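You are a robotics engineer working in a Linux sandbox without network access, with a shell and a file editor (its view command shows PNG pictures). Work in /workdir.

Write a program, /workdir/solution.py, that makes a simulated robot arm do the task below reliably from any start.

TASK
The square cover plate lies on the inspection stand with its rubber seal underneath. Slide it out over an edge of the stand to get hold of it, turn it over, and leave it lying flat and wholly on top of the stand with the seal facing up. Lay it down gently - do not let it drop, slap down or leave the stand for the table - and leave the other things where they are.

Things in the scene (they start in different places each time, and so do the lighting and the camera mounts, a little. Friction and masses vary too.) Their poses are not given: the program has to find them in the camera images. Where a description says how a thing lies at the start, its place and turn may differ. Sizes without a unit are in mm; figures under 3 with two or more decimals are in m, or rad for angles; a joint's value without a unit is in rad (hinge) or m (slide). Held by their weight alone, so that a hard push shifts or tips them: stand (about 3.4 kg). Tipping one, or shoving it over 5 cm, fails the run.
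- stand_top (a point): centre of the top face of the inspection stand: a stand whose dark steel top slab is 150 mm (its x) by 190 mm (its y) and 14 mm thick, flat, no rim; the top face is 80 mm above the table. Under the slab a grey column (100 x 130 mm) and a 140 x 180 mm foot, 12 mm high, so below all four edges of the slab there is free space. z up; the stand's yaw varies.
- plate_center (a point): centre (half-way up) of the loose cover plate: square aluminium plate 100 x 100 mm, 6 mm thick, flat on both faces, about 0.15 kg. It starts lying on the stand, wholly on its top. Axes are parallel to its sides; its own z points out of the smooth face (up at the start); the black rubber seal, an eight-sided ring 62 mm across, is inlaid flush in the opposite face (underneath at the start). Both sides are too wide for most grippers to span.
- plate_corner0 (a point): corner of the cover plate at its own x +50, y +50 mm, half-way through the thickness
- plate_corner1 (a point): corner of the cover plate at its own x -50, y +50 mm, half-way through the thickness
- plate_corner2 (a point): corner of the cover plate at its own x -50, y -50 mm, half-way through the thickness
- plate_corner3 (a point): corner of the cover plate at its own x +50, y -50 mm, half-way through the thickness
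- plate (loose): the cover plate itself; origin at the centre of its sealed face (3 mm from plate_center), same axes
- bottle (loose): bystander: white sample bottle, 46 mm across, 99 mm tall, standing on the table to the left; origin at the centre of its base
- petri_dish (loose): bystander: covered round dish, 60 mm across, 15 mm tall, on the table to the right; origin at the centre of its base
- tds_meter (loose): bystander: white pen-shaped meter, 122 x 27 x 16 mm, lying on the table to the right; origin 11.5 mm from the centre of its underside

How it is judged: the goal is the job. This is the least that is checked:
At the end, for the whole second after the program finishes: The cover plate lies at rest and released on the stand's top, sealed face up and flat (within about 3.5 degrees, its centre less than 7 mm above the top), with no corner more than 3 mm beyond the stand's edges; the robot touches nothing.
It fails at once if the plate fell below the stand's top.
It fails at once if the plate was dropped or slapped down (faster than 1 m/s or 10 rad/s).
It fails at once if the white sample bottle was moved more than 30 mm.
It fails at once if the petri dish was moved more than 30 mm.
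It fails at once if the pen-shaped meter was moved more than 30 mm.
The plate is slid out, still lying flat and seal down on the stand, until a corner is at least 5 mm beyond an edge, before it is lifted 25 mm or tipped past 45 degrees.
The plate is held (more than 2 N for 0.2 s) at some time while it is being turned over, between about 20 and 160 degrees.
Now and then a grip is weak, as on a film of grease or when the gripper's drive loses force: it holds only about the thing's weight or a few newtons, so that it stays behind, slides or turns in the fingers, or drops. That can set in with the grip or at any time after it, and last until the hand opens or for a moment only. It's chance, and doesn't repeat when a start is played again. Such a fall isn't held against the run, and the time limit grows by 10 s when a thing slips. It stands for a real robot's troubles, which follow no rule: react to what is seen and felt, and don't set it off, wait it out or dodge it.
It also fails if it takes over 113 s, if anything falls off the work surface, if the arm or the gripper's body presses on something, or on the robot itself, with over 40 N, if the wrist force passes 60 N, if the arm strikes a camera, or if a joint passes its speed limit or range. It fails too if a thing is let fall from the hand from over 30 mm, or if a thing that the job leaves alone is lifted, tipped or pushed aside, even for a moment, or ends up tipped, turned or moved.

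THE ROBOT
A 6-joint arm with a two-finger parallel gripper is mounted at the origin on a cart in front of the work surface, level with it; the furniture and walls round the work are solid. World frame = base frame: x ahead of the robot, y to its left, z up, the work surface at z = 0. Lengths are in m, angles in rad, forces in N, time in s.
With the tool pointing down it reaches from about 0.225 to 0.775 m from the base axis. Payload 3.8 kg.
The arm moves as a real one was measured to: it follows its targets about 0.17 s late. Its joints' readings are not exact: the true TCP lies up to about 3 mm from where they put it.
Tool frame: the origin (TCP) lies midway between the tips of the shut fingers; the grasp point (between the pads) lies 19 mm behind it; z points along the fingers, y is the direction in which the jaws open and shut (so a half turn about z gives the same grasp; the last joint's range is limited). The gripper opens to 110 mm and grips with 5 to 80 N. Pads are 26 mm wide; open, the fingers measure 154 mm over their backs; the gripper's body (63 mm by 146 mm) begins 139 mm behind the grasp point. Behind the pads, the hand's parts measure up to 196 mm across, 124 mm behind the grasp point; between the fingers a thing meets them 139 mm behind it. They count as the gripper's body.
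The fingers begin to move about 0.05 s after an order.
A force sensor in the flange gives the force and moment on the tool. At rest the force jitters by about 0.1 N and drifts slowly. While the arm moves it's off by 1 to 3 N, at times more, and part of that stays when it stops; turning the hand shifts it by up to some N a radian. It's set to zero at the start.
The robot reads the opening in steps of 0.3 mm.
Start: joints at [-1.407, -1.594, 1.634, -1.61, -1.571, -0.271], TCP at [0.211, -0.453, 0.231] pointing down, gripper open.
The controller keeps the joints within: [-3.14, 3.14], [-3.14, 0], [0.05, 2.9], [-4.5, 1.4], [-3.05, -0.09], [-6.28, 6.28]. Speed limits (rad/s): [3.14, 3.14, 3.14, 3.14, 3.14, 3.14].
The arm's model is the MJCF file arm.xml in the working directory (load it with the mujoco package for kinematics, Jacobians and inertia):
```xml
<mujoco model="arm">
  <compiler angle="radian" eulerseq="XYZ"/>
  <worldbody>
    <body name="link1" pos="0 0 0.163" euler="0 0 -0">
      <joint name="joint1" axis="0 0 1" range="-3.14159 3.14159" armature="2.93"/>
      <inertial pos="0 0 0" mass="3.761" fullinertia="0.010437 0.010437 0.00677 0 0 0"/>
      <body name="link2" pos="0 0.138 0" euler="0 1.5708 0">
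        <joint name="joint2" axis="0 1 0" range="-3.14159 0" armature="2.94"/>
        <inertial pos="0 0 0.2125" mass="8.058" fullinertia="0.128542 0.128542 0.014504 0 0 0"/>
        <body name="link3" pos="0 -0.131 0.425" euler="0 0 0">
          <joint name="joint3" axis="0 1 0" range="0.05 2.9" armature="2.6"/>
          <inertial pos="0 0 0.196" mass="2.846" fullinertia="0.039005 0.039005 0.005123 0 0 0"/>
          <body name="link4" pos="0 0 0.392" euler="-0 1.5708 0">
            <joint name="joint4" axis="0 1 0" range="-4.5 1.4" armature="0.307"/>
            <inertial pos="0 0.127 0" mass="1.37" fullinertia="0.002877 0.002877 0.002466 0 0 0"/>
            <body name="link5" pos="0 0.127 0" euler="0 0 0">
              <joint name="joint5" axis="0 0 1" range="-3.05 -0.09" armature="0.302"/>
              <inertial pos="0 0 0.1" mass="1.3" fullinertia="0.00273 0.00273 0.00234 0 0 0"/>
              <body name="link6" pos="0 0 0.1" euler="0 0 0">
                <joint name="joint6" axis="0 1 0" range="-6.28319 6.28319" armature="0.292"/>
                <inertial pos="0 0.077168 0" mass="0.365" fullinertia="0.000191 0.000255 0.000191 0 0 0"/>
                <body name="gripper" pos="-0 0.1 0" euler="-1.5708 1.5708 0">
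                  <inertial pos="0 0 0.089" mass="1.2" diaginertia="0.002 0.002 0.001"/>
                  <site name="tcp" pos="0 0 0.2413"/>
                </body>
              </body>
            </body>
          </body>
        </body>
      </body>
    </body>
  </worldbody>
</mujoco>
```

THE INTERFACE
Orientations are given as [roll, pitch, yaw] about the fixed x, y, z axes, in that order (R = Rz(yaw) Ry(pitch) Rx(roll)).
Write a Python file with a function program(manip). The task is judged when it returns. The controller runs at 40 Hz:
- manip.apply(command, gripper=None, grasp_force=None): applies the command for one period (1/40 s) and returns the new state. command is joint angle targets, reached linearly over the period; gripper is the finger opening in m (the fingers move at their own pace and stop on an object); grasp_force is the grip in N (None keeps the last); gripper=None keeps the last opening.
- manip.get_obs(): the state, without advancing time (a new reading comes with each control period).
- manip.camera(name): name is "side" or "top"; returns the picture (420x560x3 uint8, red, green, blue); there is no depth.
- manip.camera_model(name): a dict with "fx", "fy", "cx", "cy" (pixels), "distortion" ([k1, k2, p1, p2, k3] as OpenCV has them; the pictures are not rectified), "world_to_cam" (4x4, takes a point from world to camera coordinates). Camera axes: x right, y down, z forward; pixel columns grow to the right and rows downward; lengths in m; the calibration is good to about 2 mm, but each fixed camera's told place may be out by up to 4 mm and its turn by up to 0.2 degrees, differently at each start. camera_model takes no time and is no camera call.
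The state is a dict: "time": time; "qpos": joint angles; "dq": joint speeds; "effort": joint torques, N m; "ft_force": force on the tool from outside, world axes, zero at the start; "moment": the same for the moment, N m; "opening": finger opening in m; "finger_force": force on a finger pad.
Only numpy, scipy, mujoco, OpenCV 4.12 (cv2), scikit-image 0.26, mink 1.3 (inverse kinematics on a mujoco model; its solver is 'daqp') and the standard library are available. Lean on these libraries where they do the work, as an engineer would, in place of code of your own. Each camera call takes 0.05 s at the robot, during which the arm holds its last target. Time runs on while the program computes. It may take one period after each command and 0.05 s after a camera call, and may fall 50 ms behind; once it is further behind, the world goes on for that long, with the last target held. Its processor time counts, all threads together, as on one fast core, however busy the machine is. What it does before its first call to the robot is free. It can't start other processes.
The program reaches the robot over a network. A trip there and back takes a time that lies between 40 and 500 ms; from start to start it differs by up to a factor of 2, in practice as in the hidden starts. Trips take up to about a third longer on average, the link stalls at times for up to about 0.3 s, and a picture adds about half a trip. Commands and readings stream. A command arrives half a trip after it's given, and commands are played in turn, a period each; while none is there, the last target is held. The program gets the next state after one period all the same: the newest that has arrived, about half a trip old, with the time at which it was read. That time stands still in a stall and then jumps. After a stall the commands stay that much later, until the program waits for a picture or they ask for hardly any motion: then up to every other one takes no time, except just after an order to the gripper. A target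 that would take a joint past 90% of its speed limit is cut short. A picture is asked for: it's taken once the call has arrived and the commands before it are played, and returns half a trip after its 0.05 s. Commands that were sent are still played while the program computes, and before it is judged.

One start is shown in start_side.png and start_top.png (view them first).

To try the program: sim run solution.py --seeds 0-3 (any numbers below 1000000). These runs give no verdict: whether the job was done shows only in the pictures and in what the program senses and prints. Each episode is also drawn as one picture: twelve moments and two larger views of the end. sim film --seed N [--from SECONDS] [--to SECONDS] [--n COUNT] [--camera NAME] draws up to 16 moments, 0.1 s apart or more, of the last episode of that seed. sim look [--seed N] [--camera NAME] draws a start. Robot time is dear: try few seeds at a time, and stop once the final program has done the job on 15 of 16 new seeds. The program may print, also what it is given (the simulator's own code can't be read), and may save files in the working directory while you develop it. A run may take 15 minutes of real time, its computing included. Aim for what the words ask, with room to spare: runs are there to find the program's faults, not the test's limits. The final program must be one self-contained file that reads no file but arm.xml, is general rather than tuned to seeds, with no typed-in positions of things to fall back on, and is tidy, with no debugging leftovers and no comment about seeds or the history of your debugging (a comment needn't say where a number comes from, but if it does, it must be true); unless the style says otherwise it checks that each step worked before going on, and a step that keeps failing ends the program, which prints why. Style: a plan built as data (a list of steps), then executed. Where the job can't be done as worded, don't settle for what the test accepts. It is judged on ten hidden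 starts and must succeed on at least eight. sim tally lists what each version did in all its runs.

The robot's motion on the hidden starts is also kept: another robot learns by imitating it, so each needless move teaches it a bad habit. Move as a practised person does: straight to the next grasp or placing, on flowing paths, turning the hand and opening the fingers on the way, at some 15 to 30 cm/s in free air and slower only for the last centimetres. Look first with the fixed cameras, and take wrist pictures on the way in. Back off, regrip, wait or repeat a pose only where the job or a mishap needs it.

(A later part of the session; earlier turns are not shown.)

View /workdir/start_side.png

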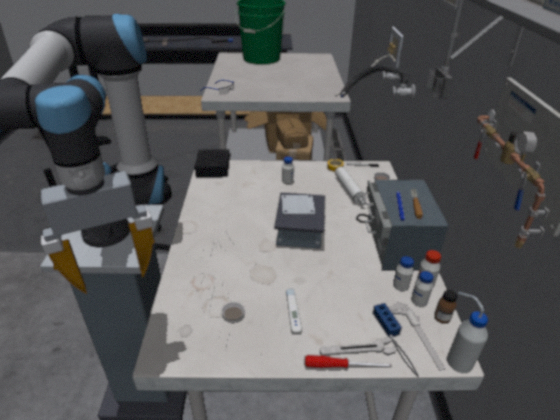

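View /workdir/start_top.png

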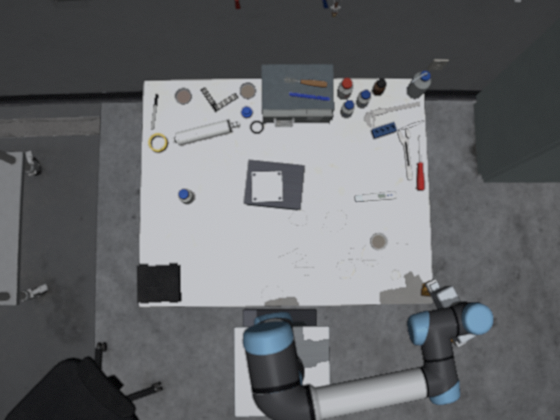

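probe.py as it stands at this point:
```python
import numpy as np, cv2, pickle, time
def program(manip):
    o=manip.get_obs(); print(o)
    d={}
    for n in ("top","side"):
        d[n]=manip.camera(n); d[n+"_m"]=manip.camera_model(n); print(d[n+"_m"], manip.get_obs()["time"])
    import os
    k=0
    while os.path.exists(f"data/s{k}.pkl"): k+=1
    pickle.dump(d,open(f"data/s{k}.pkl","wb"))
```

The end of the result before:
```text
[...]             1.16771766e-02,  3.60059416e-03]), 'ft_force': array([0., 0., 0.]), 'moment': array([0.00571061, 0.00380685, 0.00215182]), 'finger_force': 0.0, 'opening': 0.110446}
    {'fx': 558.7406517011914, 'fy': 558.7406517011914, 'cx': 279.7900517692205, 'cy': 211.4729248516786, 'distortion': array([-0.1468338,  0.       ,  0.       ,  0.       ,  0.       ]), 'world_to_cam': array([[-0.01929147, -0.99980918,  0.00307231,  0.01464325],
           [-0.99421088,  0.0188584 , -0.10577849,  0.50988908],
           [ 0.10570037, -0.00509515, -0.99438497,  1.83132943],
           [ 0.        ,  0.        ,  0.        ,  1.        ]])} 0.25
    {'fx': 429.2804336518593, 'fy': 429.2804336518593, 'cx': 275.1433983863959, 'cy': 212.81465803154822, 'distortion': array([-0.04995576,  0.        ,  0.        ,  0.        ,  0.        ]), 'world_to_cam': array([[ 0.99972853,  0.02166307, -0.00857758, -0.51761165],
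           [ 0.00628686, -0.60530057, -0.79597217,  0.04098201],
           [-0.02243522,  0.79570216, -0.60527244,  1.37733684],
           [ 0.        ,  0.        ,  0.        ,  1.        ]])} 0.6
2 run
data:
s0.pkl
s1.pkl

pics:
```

```bash
cd /workdir; sim run probe.py --seeds 2-11 >/dev/null; ls data pics . ; cat > view.py <<'E'
import pickle,cv2,numpy as np,glob
def proj(m,P):
    T=m['world_to_cam'];K=np.array([[m['fx'],0,m['cx']],[0,m['fy'],m['cy']],[0,0,1]])
    return cv2.projectPoints(np.array(P,float).reshape(-1,3),cv2.Rodrigues(T[:3,:3])[0],T[:3,3],K,m['distortion'])[0].reshape(-1,2)
for n in ('top','side'):
    t=[];f=[]
    for k in range(12):
        d=pickle.load(open(f'data/s{k}.pkl','rb'))
        u,v=proj(d[n+'_m'],[0.57,0,0.08])[0].astype(int)
        t.append(cv2.resize(d[n][v-60:v+60,u-60:u+60,::-1],None,fx=3.5,fy=3.5,interpolation=cv2.INTER_CUBIC))
        f.append(d[n][...,::-1])
    cv2.imwrite(f'{n}_c.png',np.vstack([np.hstack(t[i:i+4]) for i in (0,4,8)]))
    cv2.imwrite(f'{n}_f.png',np.vstack([np.hstack(f[i:i+3]) for i in (0,3,6,9)]))
    T=d[n+'_m']['world_to_cam'];print(-T[:3,:3].T@T[:3,3])
E
python view.py
```

View /workdir/top_c.png

View /workdir/side_c.png

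View /workdir/top_f.png

```text
.:
arm.xml
data
pics
probe.py
start_side.png
start_top.png

data:
s0.pkl
s1.pkl
s10.pkl
s11.pkl
s2.pkl
s3.pkl
s4.pkl
s5.pkl
s6.pkl
s7.pkl
s8.pkl
s9.pkl

pics:
[0.29122696 0.01196233 1.87204878]
[ 0.53514244 -1.06762971  0.84174958]
```

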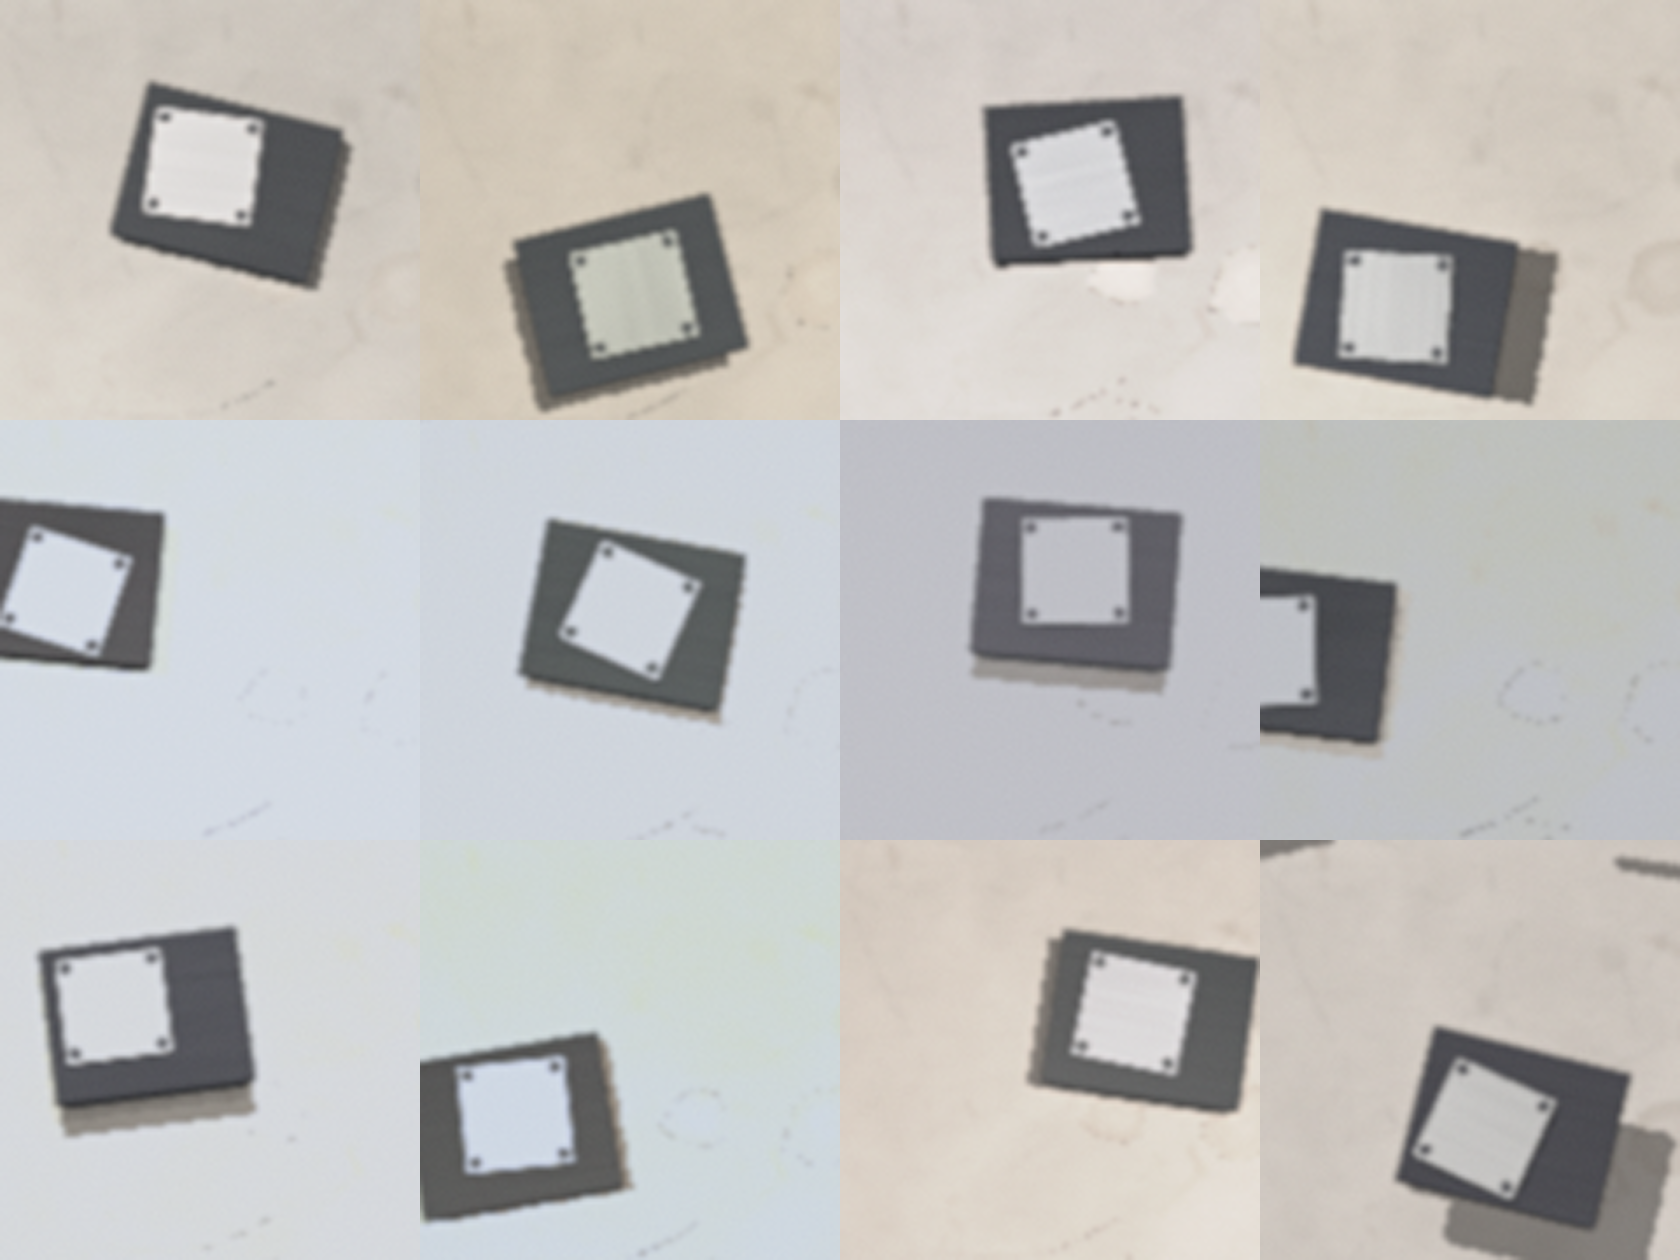

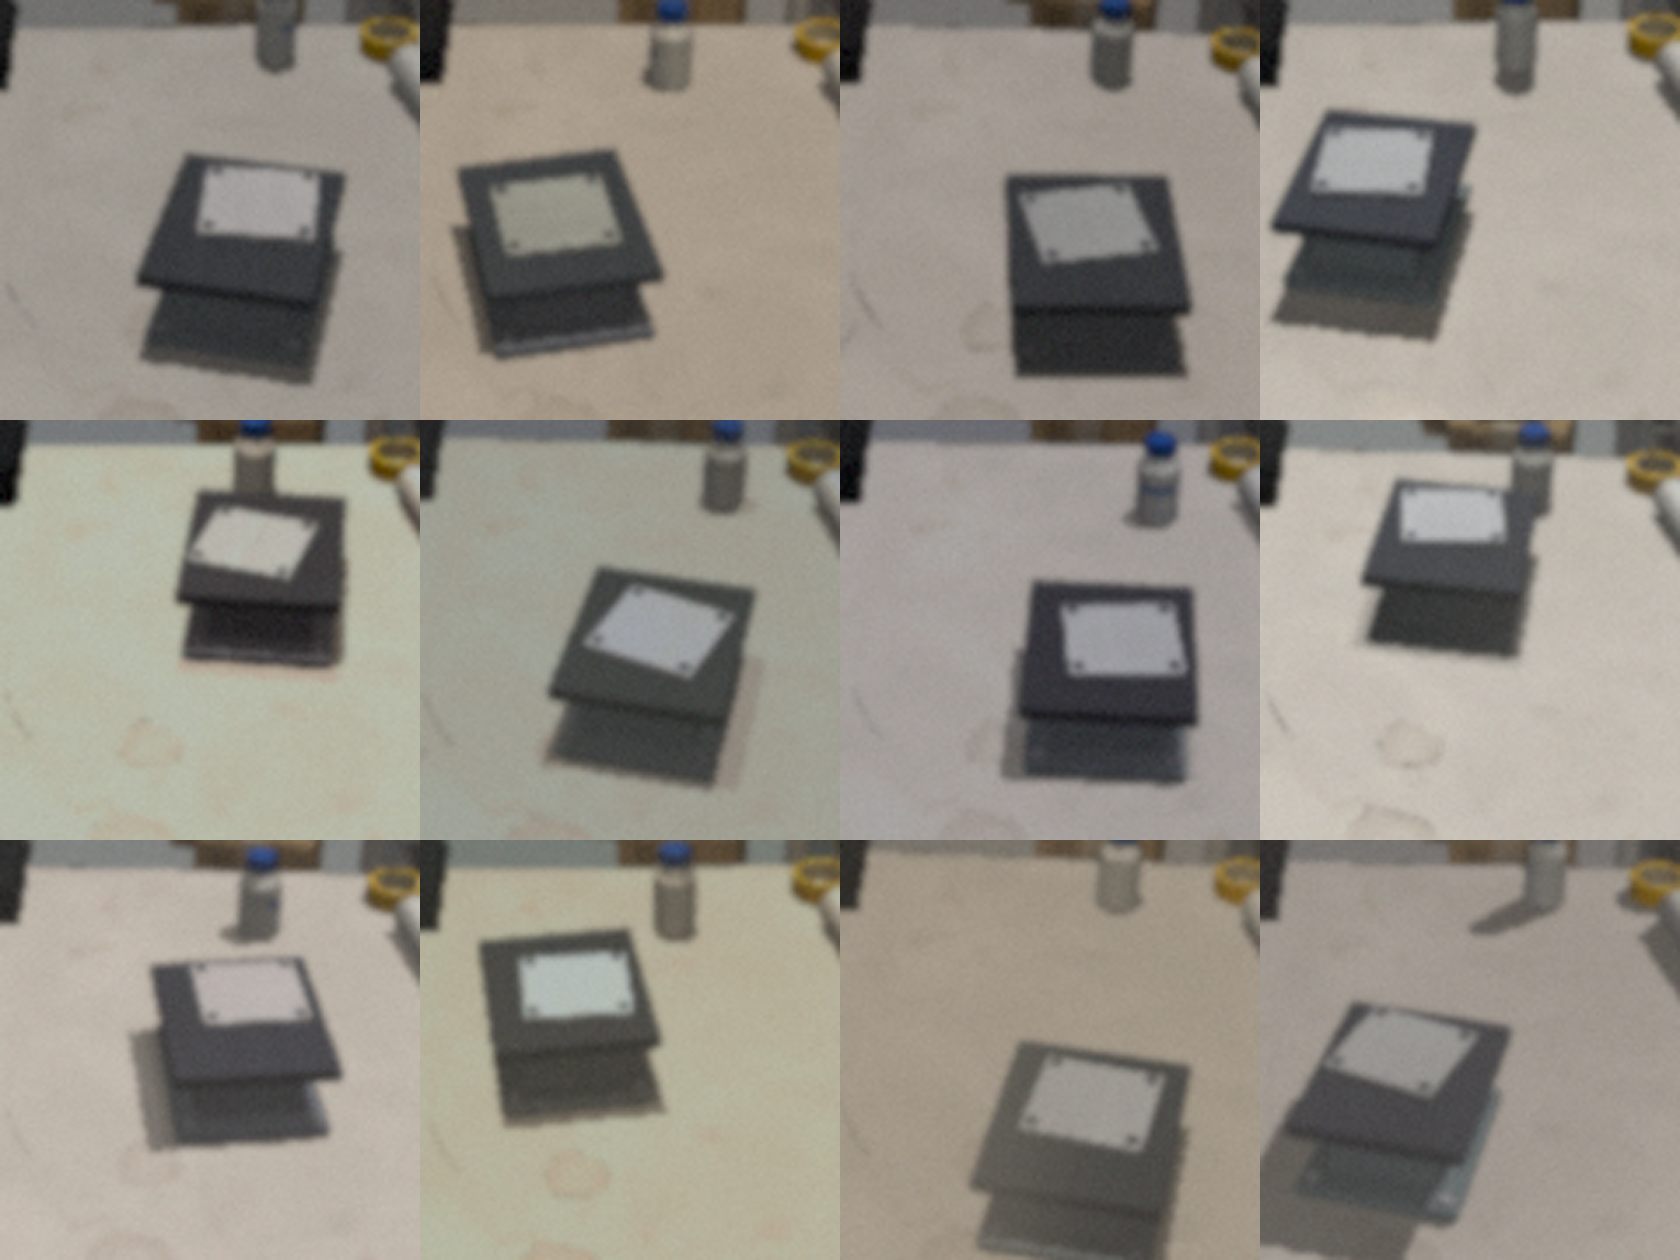

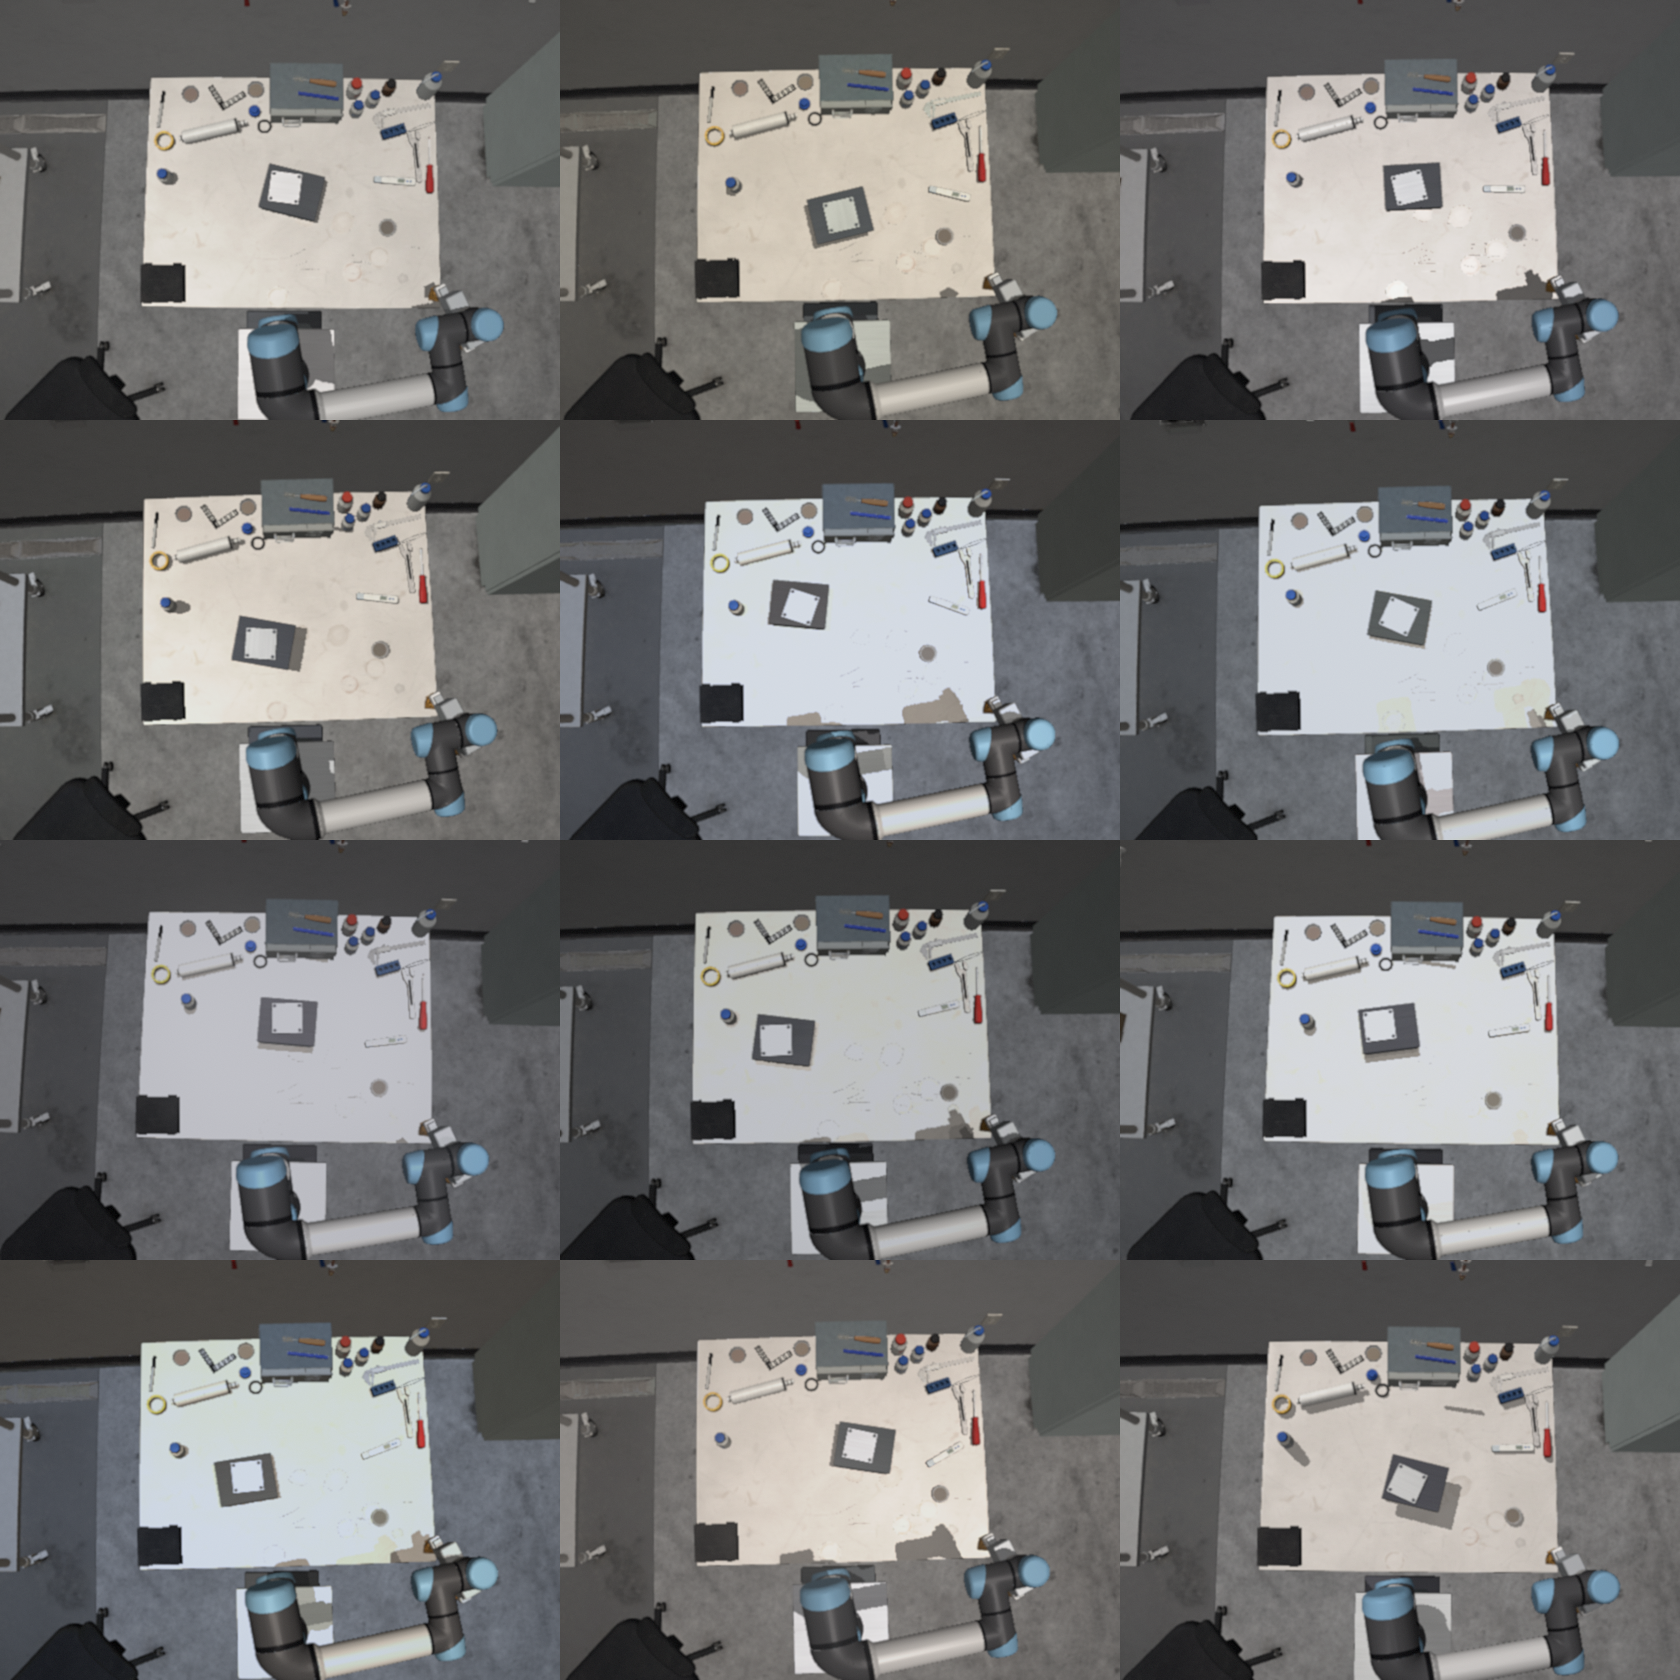

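```bash
cd /workdir; cat > kin.py <<'E'
import numpy as np, mujoco
from scipy.spatial.transform import Rotation as Rot
M=mujoco.MjModel.from_xml_path('arm.xml'); D=mujoco.MjData(M)
def fk(q):
    D.qpos[:]=q; mujoco.mj_kinematics(M,D); return D.site_xpos[0].copy(), D.site_xmat[0].reshape(3,3).copy()
def ik(p,R,q,n=50):
    q=np.array(q,float); J=np.zeros((6,6))
    for _ in range(n):
        p0,R0=fk(q); e=np.r_[p-p0,Rot.from_matrix(R@R0.T).as_rotvec()]
        if np.abs(e).max()<1e-6: break
        mujoco.mj_comPos(M,D); mujoco.mj_jacSite(M,D,J[:3],J[3:],0)
        d=J.T@np.linalg.solve(J@J.T+1e-5*np.eye(6),e); q+=d*min(1,0.3/np.abs(d).max())
    return q
def frame(z,y):
    z=np.array(z,float);z/=np.linalg.norm(z);y=np.array(y,float);y-=z*(y@z);y/=np.linalg.norm(y);return np.c_[np.cross(y,z),y,z]
E
python - <<'E'
from kin import *
np.set_printoptions(precision=3,suppress=True)
q0=[-1.407, -1.594, 1.634, -1.61, -1.571, -0.271]
print(fk(q0))
q=ik(np.array([.53,-.68,.5]),frame([.6,-.3,-.74],[1,0,1]),q0);print(q,fk(q))
for x,y,a in [(.55,-.1,0),(.62,-.2,.26),(.62,-.2,-.26),(.48,.1,-.26),(.48,.1,.26),(.62,.1,-.26)]:
  n=np.array([-np.sin(a),np.cos(a),0])
  q=ik(np.array([x,y+.1,.085]),frame([0,0,-1],np.cross(n,[0,0,1])),q0,200);print(q)
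  q2=ik(np.array([x,y,.09]),frame(n-[0,0,.18],[0,0,1]),[-.9,-1,1.6,-.6,-.8,0],200);print('   ',q2,fk(q2)[0],D.xpos[4:7].round(2).tolist())
E
```

```text
(array([ 0.211, -0.453,  0.231]), array([[-0.421,  0.907, -0.   ],
       [ 0.907,  0.421,  0.001],
       [ 0.001,  0.   , -1.   ]]))
[-1.262 -1.055  0.616 -1.696 -1.069  0.597] (array([ 0.53, -0.68,  0.5 ]), array([[ 0.213,  0.77 ,  0.601],
       [ 0.953, -0.03 , -0.3  ],
       [-0.213,  0.637, -0.741]]))
[-0.246 -1.397  1.804 -1.978 -1.571  1.325]
    [-0.862 -0.706  1.215 -0.741 -0.876 -1.42 ] [ 0.55 -0.1   0.09] [[0.44, -0.5, 0.25], [0.53, -0.42, 0.25], [0.55, -0.44, 0.15]]
[-0.375 -1.22   1.574 -1.925 -1.571  0.936]
    [-0.792 -0.082 -0.039 -0.084 -1.061 -1.47 ] [ 0.594 -0.174  0.086] [[0.58, -0.57, 0.24], [0.67, -0.48, 0.24], [0.68, -0.5, 0.15]]
[-0.375 -1.22   1.574 -1.925 -1.571  1.456]
    [-0.957 -0.603  1.015 -0.686 -0.716 -1.362] [ 0.62 -0.2   0.09] [[0.41, -0.58, 0.25], [0.52, -0.5, 0.25], [0.53, -0.52, 0.15]]
[ 0.134 -1.466  1.885 -1.99  -1.571  1.965]
    [-0.819 -1.18   2.095 -1.243 -0.583 -1.295] [0.48 0.1  0.09] [[0.28, -0.29, 0.25], [0.37, -0.2, 0.25], [0.39, -0.22, 0.15]]
[ 0.134 -1.466  1.885 -1.99  -1.571  1.445]
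    [-0.599 -0.893  1.573 -0.913 -0.873 -1.419] [0.48 0.1  0.09] [[0.48, -0.32, 0.25], [0.55, -0.21, 0.25], [0.57, -0.22, 0.15]]
[ 0.105 -1.167  1.499 -1.902 -1.571  1.936]
    [-0.632 -0.974  1.749 -1.235 -0.411 -1.145] [0.62 0.1  0.09] [[0.42, -0.3, 0.24], [0.5, -0.2, 0.24], [0.53, -0.22, 0.15]]
```

```bash
cd /workdir; cat > probe2.py <<'E'
import numpy as np, cv2, pickle, mujoco
E
cat kin.py >> probe2.py; cat >> probe2.py <<'E'
def program(manip):
    q=manip.get_obs()['qpos'].copy(); out=[]
    def go(q1,T,g=None):
        nonlocal q
        n=int(T*40)
        for i in range(1,n+1):
            s=i/n;s=s*s*(3-2*s); manip.apply(q+(q1-q)*s,gripper=g)
        q=q1
        for i in range(25): o=manip.apply(q)
        out.append((manip.camera('side'),manip.get_obs(),q.copy()))
    m=manip.camera_model('side');T=m['world_to_cam'];c=-T[:3,:3].T@T[:3,3];X,Y,Z=T[:3,:3]
    p=c+0.36*Z+0.06*X
    for y,g in ((Y,0.0),(Y,0.04),(Z,0.0)):
        q1=ik(p,frame(X,y),q if out else [-1.2,-1.2,0.9,0.2,-0.5,0],300); print(q1,fk(q1)[0]-p)
        go(q1,3 if not out else 1.5,g)
    pickle.dump((out,m),open('data/hand.pkl','wb'))
E
python - <<'E'
from kin import *
import pickle
np.set_printoptions(precision=3,suppress=True)
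m=pickle.load(open('data/s0.pkl','rb'))['side_m']
T=m['world_to_cam'];c=-T[:3,:3].T@T[:3,3];X,Y,Z=T[:3,:3]
p=c+0.36*Z+0.06*X
for s in ([-1.2,-1.2,0.9,0.2,-0.5,0],[-1.4,-1.2,0.9,-2.2,-0.5,0]):
  for y in (Y,Z):
    q1=ik(p,frame(X,y),s,300); print(q1,fk(q1)[0]-p,D.xpos[3:7].round(2).tolist(),c)
E
```

```text
[-1.429 -0.349 -0.195  3.812 -0.144 -2.316] [-0.008  0.051 -0.024] [[0.06, -0.39, 0.31], [0.11, -0.73, 0.51], [0.24, -0.71, 0.51], [0.24, -0.72, 0.61]] [ 0.531 -1.065  0.839]
[-1.429 -0.463  0.043  3.69  -0.144 -0.747] [-0.007  0.047 -0.023] [[0.06, -0.38, 0.35], [0.11, -0.73, 0.51], [0.24, -0.71, 0.51], [0.24, -0.72, 0.61]] [ 0.531 -1.065  0.839]
[-1.429 -0.51   0.14  -2.645 -0.144 -2.316] [-0.007  0.049 -0.024] [[0.06, -0.37, 0.37], [0.11, -0.73, 0.51], [0.24, -0.71, 0.51], [0.24, -0.72, 0.61]] [ 0.531 -1.065  0.839]
[-1.429 -0.467  0.052 -2.598 -0.144 -0.746] [-0.007  0.047 -0.023] [[0.06, -0.37, 0.35], [0.11, -0.73, 0.51], [0.24, -0.71, 0.51], [0.24, -0.72, 0.61]] [ 0.531 -1.065  0.839]
```

```bash
cd /workdir; python - <<'E'
from kin import *
import pickle
np.set_printoptions(precision=3,suppress=True)
m=pickle.load(open('data/s0.pkl','rb'))['side_m']
T=m['world_to_cam'];c=-T[:3,:3].T@T[:3,3];X,Y,Z=T[:3,:3]
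p=c+0.42*Z-0.02*X+0.06*Y
z=X+0.5*Y
for s in ([-1.2,-1.2,0.9,-1.0,-0.5,0],[-1.4,-1.2,0.9,-2.2,-0.5,0]):
  for y in (Y,Z):
    q1=ik(p,frame(z,y),s,300); print(q1,fk(q1)[0]-p,D.xpos[3:7].round(2).tolist(),c)
E
```

```text
[-1.47  -0.997  0.769 -2.086 -0.542  3.283] [-0.  0. -0.] [[0.03, -0.23, 0.52], [0.07, -0.61, 0.61], [0.2, -0.6, 0.61], [0.2, -0.67, 0.68]] [ 0.531 -1.065  0.839]
[-1.47  -0.997  0.769 -2.086 -0.542 -1.43 ] [-0.  0. -0.] [[0.03, -0.23, 0.52], [0.07, -0.61, 0.61], [0.2, -0.6, 0.61], [0.2, -0.67, 0.68]] [ 0.531 -1.065  0.839]
[-1.47  -0.997  0.769 -2.086 -0.542 -3.   ] [-0.  0. -0.] [[0.03, -0.23, 0.52], [0.07, -0.61, 0.61], [0.2, -0.6, 0.61], [0.2, -0.67, 0.68]] [ 0.531 -1.065  0.839]
[-1.47  -0.997  0.769 -2.086 -0.542 -1.43 ] [-0.  0. -0.] [[0.03, -0.23, 0.52], [0.07, -0.61, 0.61], [0.2, -0.6, 0.61], [0.2, -0.67, 0.68]] [ 0.531 -1.065  0.839]
```

```bash
cd /workdir; echo "import cv2,pickle" > probe2.py; cat kin.py >> probe2.py; cat >> probe2.py <<'E'
np.set_printoptions(precision=4,suppress=True,linewidth=150)
def program(manip):
    q=manip.get_obs()['qpos'].copy(); out=[]
    def go(q1,T,g=None,w=20):
        nonlocal q
        n=int(T*40)
        for i in range(1,n+1):
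            s=i/n;s=s*s*(3-2*s); manip.apply(q+(q1-q)*s,gripper=g)
        q=q1
        for i in range(w): o=manip.apply(q)
        return o
    m=manip.camera_model('side');T=m['world_to_cam'];c=-T[:3,:3].T@T[:3,3];X,Y,Z=T[:3,:3]
    p=c+0.42*Z-0.02*X+0.06*Y
    z=X+0.5*Y
    for y,g in ((-Y,0.0),(-Y,0.04),(Z,0.0)):
        q1=ik(p,frame(z,y),q if out else [-1.47,-1,.77,-2.09,-.54,0],300); print(q1,fk(q1)[0]-p)
        go(q1,2.5 if not out else 1.2,g)
        out.append((manip.camera('side'),manip.get_obs(),q.copy()))
    pickle.dump((out,m),open('data/hand.pkl','wb'))
    R=frame([0,0,-1],[1,0,0])
    q1=ik(np.array([.35,-.15,.15]),R,[-.6,-1.6,2,-2,-1.57,1],100); go(q1,3)
    go(ik(np.array([.35,-.15,.004]),R,q),1.5)
    f0=manip.get_obs()['ft_force']
    for zz in np.arange(.004,-.008,-.0007):
        o=go(ik(np.array([.35,-.15,zz]),R,q),.1,w=24); print(round(zz,4),fk(o['qpos'])[0],o['ft_force']-f0,o['time'],o['opening'],o['finger_force'])
        if o['ft_force'][2]-f0[2]>15: break
    go(ik(np.array([.35,-.15,.05]),R,q),.5)
E
sim run probe2.py --seeds 0; python - <<'E'
import pickle,cv2,numpy as np
out,m=pickle.load(open('/workdir/data/hand.pkl','rb'))
cv2.imwrite('/workdir/h.png',np.vstack([cv2.resize(o[0][100:340,20:340,::-1],None,fx=3,fy=3,interpolation=cv2.INTER_CUBIC) for o in out]))
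E
ls pics
```

View /workdir/h.png

```text
seed 0: ran (21.88 s)
  peaks (forces smoothed over 0.04 s; joint_speed as a share of its limit): {'wrist_N': 25.73, 'joint_speed': 0.6}
  printed:
    [-1.4696 -0.9968  0.7689 -2.0857 -0.5417  0.1411] [-0.  0. -0.]
    [-1.4696 -0.9968  0.7689 -2.0857 -0.5417  0.1411] [-0.  0. -0.]
    [-1.4696 -0.9968  0.769  -2.0857 -0.5417 -1.4297] [ 0.  0. -0.]
    0.004 [ 0.35  -0.15   0.004] [-0.2146  0.0493  0.0221] 13.7167 0.000322 0.0
    0.0033 [ 0.35   -0.15    0.0033] [-0.173   0.1546  0.0851] 14.4417 0.000322 0.0
    0.0026 [ 0.35   -0.15    0.0026] [-0.1781  0.1431  0.1438] 15.1333 0.000322 0.0
    0.0019 [ 0.35   -0.15    0.0019] [ 0.0175  0.2691 -0.2843] 15.8417 0.000322 0.0
    0.0012 [ 0.35   -0.15    0.0012] [-0.3194  0.0969  0.0157] 16.5417 0.000322 0.0
    0.0005 [ 0.35   -0.15    0.0005] [-0.1398  0.1893  0.104 ] 17.2167 0.000322 0.04575045226374641
    -0.0002 [ 0.3501 -0.1501 -0.    ] [-2.0309  1.6811  5.8646] 17.9167 0.000322 2.959928058553487
    -0.0009 [ 0.3502 -0.1502 -0.0005] [-4.1652  3.3906 13.7728] 18.625 0.000322 7.067909053730546
    -0.0016 [ 0.3503 -0.1503 -0.0009] [-7.2402  6.0975 23.5381] 19.3333 0.000322 11.978467654553242
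seed 0 drawn, picture: /workdir/pics/film_13_0.png
1 run
film_13_0.png
```

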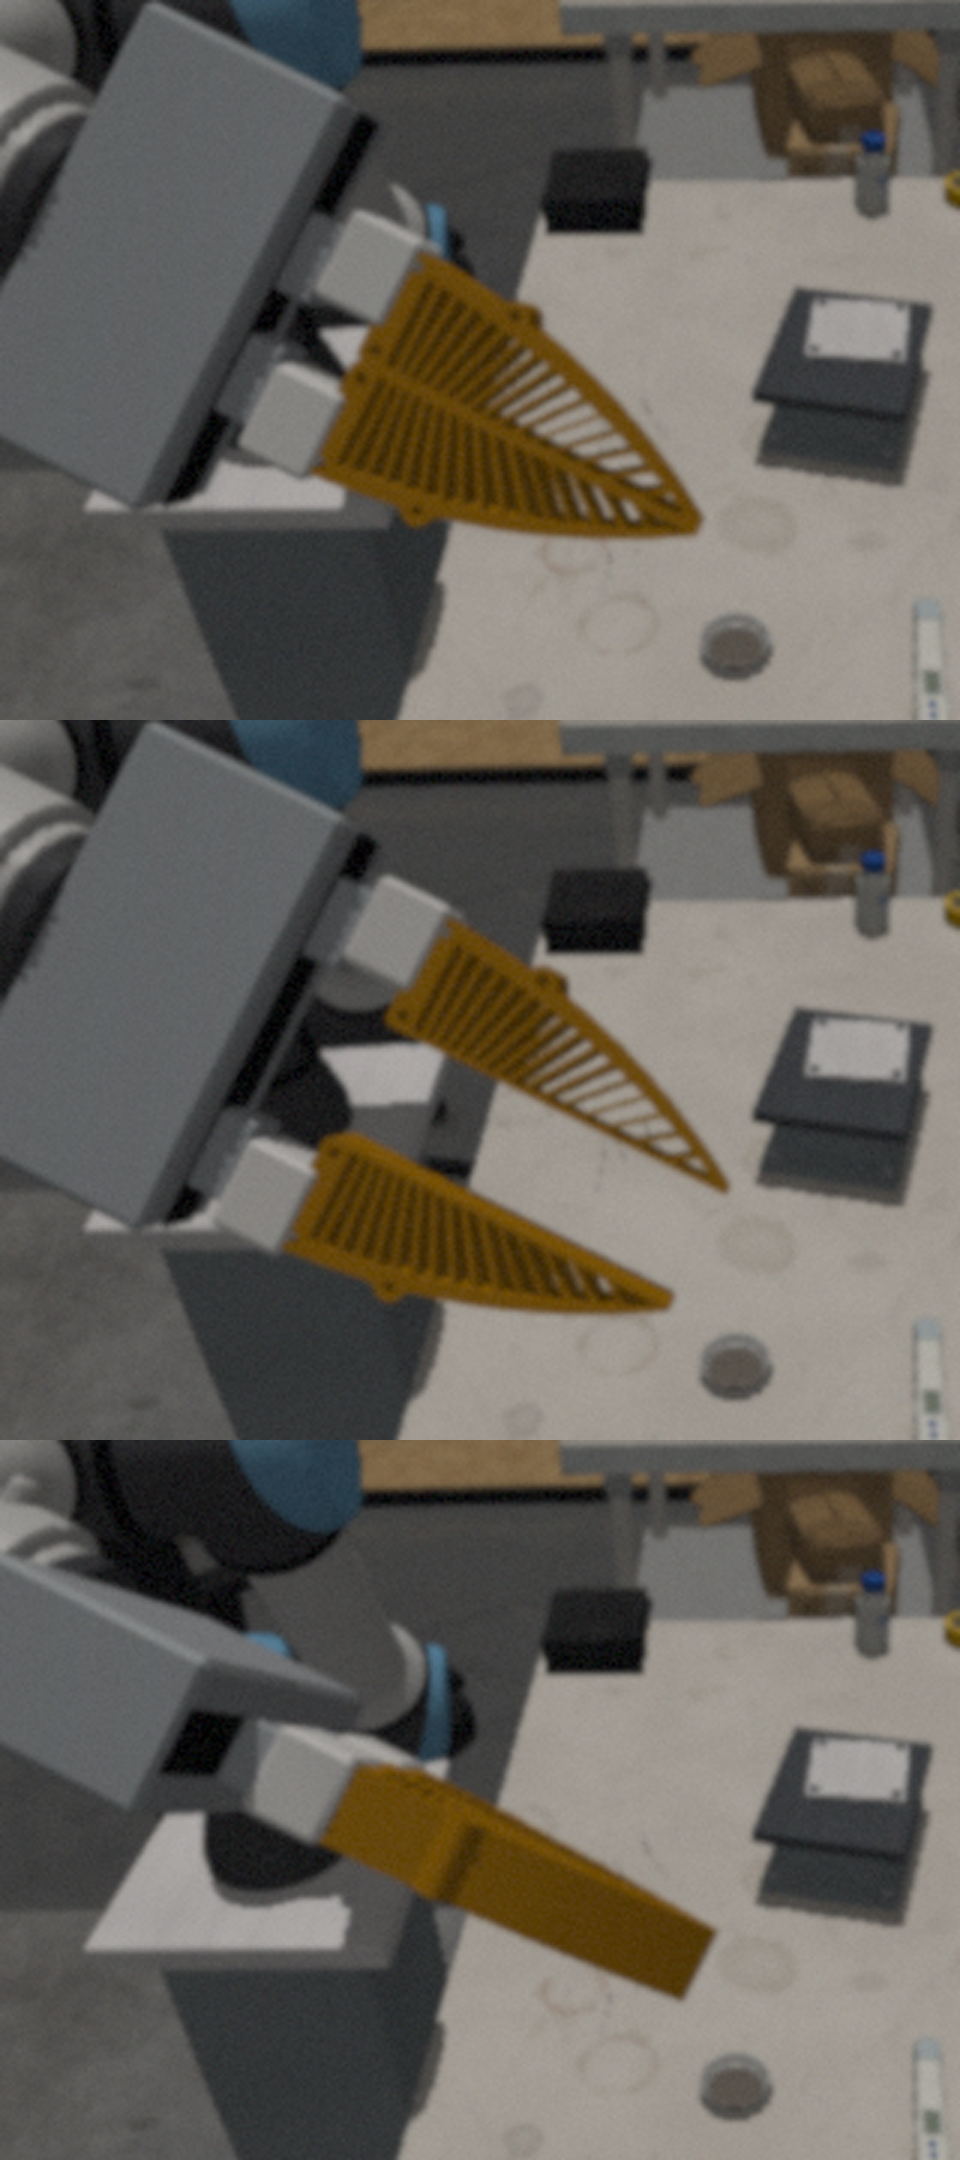

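```bash
cd /workdir; cat > vis.py <<'E'
import numpy as np, cv2
from dataclasses import dataclass
from scipy.optimize import least_squares, minimize
from scipy.ndimage import map_coordinates
from scipy.special import erf
STAND_HALF=np.array([.075,.095]); STAND_Z=.08; SLAB=.014; PLATE_HALF=.05; PLATE_THICK=.006
def rot2(a): return np.array([[np.cos(a),-np.sin(a)],[np.sin(a),np.cos(a)]])
class View:
    def __init__(s,img,m):
        s.gray=img.astype(np.float32).mean(2); s.m=m; T=m['world_to_cam']; s.R,s.t=T[:3,:3],T[:3,3]; s.eye=-s.R.T@s.t
    def sample(s,xy,z):
        m=s.m
        c=xy@s.R[:,:2].T+np.multiply.outer(z,s.R[:,2])+s.t
        n=c[...,:2]/c[...,2:]; r2=(n*n).sum(-1,keepdims=True); k=m['distortion']
        n=n*(1+k[0]*r2+k[1]*r2**2+k[4]*r2**3)
        return map_coordinates(s.gray,[n[...,1]*m['fy']+m['cy'],n[...,0]*m['fx']+m['cx']],order=1,mode='nearest')
def grid(hx,hy,step):
    return np.stack(np.meshgrid(np.arange(-hx,hx+step/2,step),np.arange(-hy,hy+step/2,step),indexing='ij'),-1)
def find_stand(v):
    step=.004; c0=np.array([.5,0]); G=grid(.44,.44,step); n=len(G)
    img=np.log(v.sample(G+c0,STAND_Z)+10).astype(np.float32)
    hx,hy=np.round(STAND_HALF/step).astype(int); best=(-1,)
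    for a in np.radians(np.arange(-90,90,4)):
        W=cv2.getRotationMatrix2D(((n-1)/2,)*2,-np.degrees(a),1)
        r=cv2.warpAffine(img,W,(n,n),borderMode=cv2.BORDER_REPLICATE)
        gx=cv2.blur(np.roll(r,-1,0)-np.roll(r,1,0),(2*hy-3,1)); gy=cv2.blur(np.roll(r,-1,1)-np.roll(r,1,1),(1,2*hx-3))
        sc=np.minimum(np.minimum(np.roll(gx,-hx,0),-np.roll(gx,hx,0)),np.minimum(np.roll(gy,-hy,1),-np.roll(gy,hy,1)))
        i=np.unravel_index(sc.argmax(),sc.shape)
        if sc[i]>best[0]: best=(sc[i],c0+rot2(a)@G[i],a)
    N=np.repeat([[1,0],[-1,0],[0,1],[0,-1]],30,0); u=np.tile(np.linspace(-.9,.9,30),4)
    P=(N+np.abs(N[:,::-1])*u[:,None])*STAND_HALF
    def cost(x):
        R=rot2(x[2]/100); p=P@R.T+x[:2]/1000; nn=N@R.T
        z=np.where(((v.eye[:2]-p)*nn).sum(1)>0,STAND_Z-SLAB,STAND_Z)
        d=np.log(v.sample(p+.002*nn,z)/v.sample(p-.002*nn,z))
        return -d.mean()
    x0=np.r_[best[1]*1000,best[2]*100]
    r=minimize(cost,x0,method='Nelder-Mead',options=dict(initial_simplex=x0+np.vstack([np.zeros(3),2*np.eye(3)]),xatol=.05,fatol=1e-3))
    return r.x[:2]/1000,r.x[2]/100,best[0]
def find_plate(v,c,a,z=STAND_Z+PLATE_THICK):
    step=.002; G=grid(.125,.145,step)
    on=(np.abs(G)<STAND_HALF-.004).all(-1)
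    g=v.sample(G@rot2(a).T+c,z)
    lo,hi=np.percentile(g[on],[20,92]); b=np.clip((g-lo)/(hi-lo),0,1)
    K=grid(.072,.072,step); best=(-1e9,)
    for t in np.radians(np.arange(-45,45,5)):
        k=(np.abs(K@rot2(t)).max(-1)<PLATE_HALF).astype(np.float32)
        sc=cv2.filter2D(((b-.5)*on).astype(np.float32),-1,k,borderType=cv2.BORDER_CONSTANT)
        i=np.unravel_index(sc.argmax(),sc.shape)
        if sc[i]>best[0]: best=(sc[i],G[i],t)
    P,B=G[on],b[on]
    def res(x):
        d=PLATE_HALF-np.abs((P-x[:2])@rot2(x[2]))
        return (.5+.5*erf(d/.004)).prod(1)-B
    r=least_squares(res,np.r_[best[1],best[2]],x_scale=[.001,.001,.02])
    return c+rot2(a)@r.x[:2],a+r.x[2],np.sqrt((r.fun**2).mean()),r.x
E
cat > tv.py <<'E'
from vis import *
import pickle,time
np.set_printoptions(precision=4,suppress=True)
ims=[]
for k in range(12):
    d=pickle.load(open(f'data/s{k}.pkl','rb')); v=View(d['top'],d['top_m'])
    t=time.process_time(); c,a,s=find_stand(v); t1=time.process_time(); p,b,r,x=find_plate(v,c,a); t2=time.process_time()
    v2=View(d['side'],d['side_m']); p2,b2,r2,_=find_plate(v2,c,a)
    print(k,c,round(np.degrees(a),1),round(s,2),x[:2],round(np.degrees(x[2]),1),round(r,2),'side-top',(p2-p)*1000,round(np.degrees(b2-b),1),round(t1-t,3),round(t2-t1,3))
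    G=grid(.13,.13,.0007)[::-1,::-1]; im=cv2.cvtColor(v.sample(G+c,.08).astype(np.uint8),cv2.COLOR_GRAY2BGR)
    for cc,aa,h in((c,a,STAND_HALF),(p,b,.05)):
        Q=(np.array([[1,1],[1,-1],[-1,-1],[-1,1]])*h)@rot2(aa).T+cc-c
        cv2.polylines(im,[((.13-Q[:,::-1])/.0007).astype(np.int32)],True,(0,0,255))
    ims.append(im)
cv2.imwrite('h.png',np.vstack([np.hstack(ims[i:i+4]) for i in (0,4,8)]))
E
python tv.py
```

View /workdir/h.png

```text
0 [ 0.5998 -0.0153] -13.9 0.37 [0.0089 0.027 ] 6.6 0.07 side-top [-3.7125  0.042 ] 0.9 0.064 0.187
1 [0.4924 0.0068] 13.0 0.29 [ 0.0003 -0.0044] -1.3 0.07 side-top [  6.2912 -10.89  ] -0.1 0.064 0.18
2 [ 0.6007 -0.0311] 2.2 0.47 [-0.0042  0.0122] 10.6 0.07 side-top [ 2.6799 -1.9573] -0.4 0.062 0.181
3 [0.4861 0.0657] -11.7 0.22 [-0.0056  0.0102] 6.8 0.08 side-top [-3.4273  1.5961] 0.6 0.064 0.185
4 [0.6207 0.1445] -6.5 0.55 [-0.0094 -0.0078] -13.0 0.07 side-top [-1.1163  3.1731] 0.5 0.058 0.19
5 [0.5864 0.0007] -12.1 0.48 [0.0038 0.0037] -13.9 0.07 side-top [ 3.6085 -4.0856] 0.7 0.058 0.203
6 [ 0.6159 -0.0202] -3.5 0.35 [0.0122 0.0018] 4.9 0.08 side-top [2.0373 2.6978] 0.7 0.056 0.174
7 [0.5565 0.1722] -7.9 0.5 [-0.004   0.0234] 9.2 0.07 side-top [-6.0128  0.4906] 1.9 0.063 0.182
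8 [0.6032 0.0643] 7.8 0.42 [0.0139 0.0289] 0.1 0.07 side-top [-10.3805   4.121 ] 0.4 0.06 0.201
9 [0.5049 0.1133] 8.1 0.45 [ 0.0097 -0.0046] -3.5 0.07 side-top [ 3.6531 -8.2572] -0.1 0.058 0.176
10 [ 0.5987 -0.0897] -10.1 0.3 [0.0039 0.015 ] -3.5 0.07 side-top [-1.6724  1.4433] 0.4 0.062 0.178
11 [ 0.5004 -0.0371] -13.1 0.35 [-0.0068  0.0272] -10.9 0.07 side-top [7.1522 3.8497] -0.4 0.062 0.178
```

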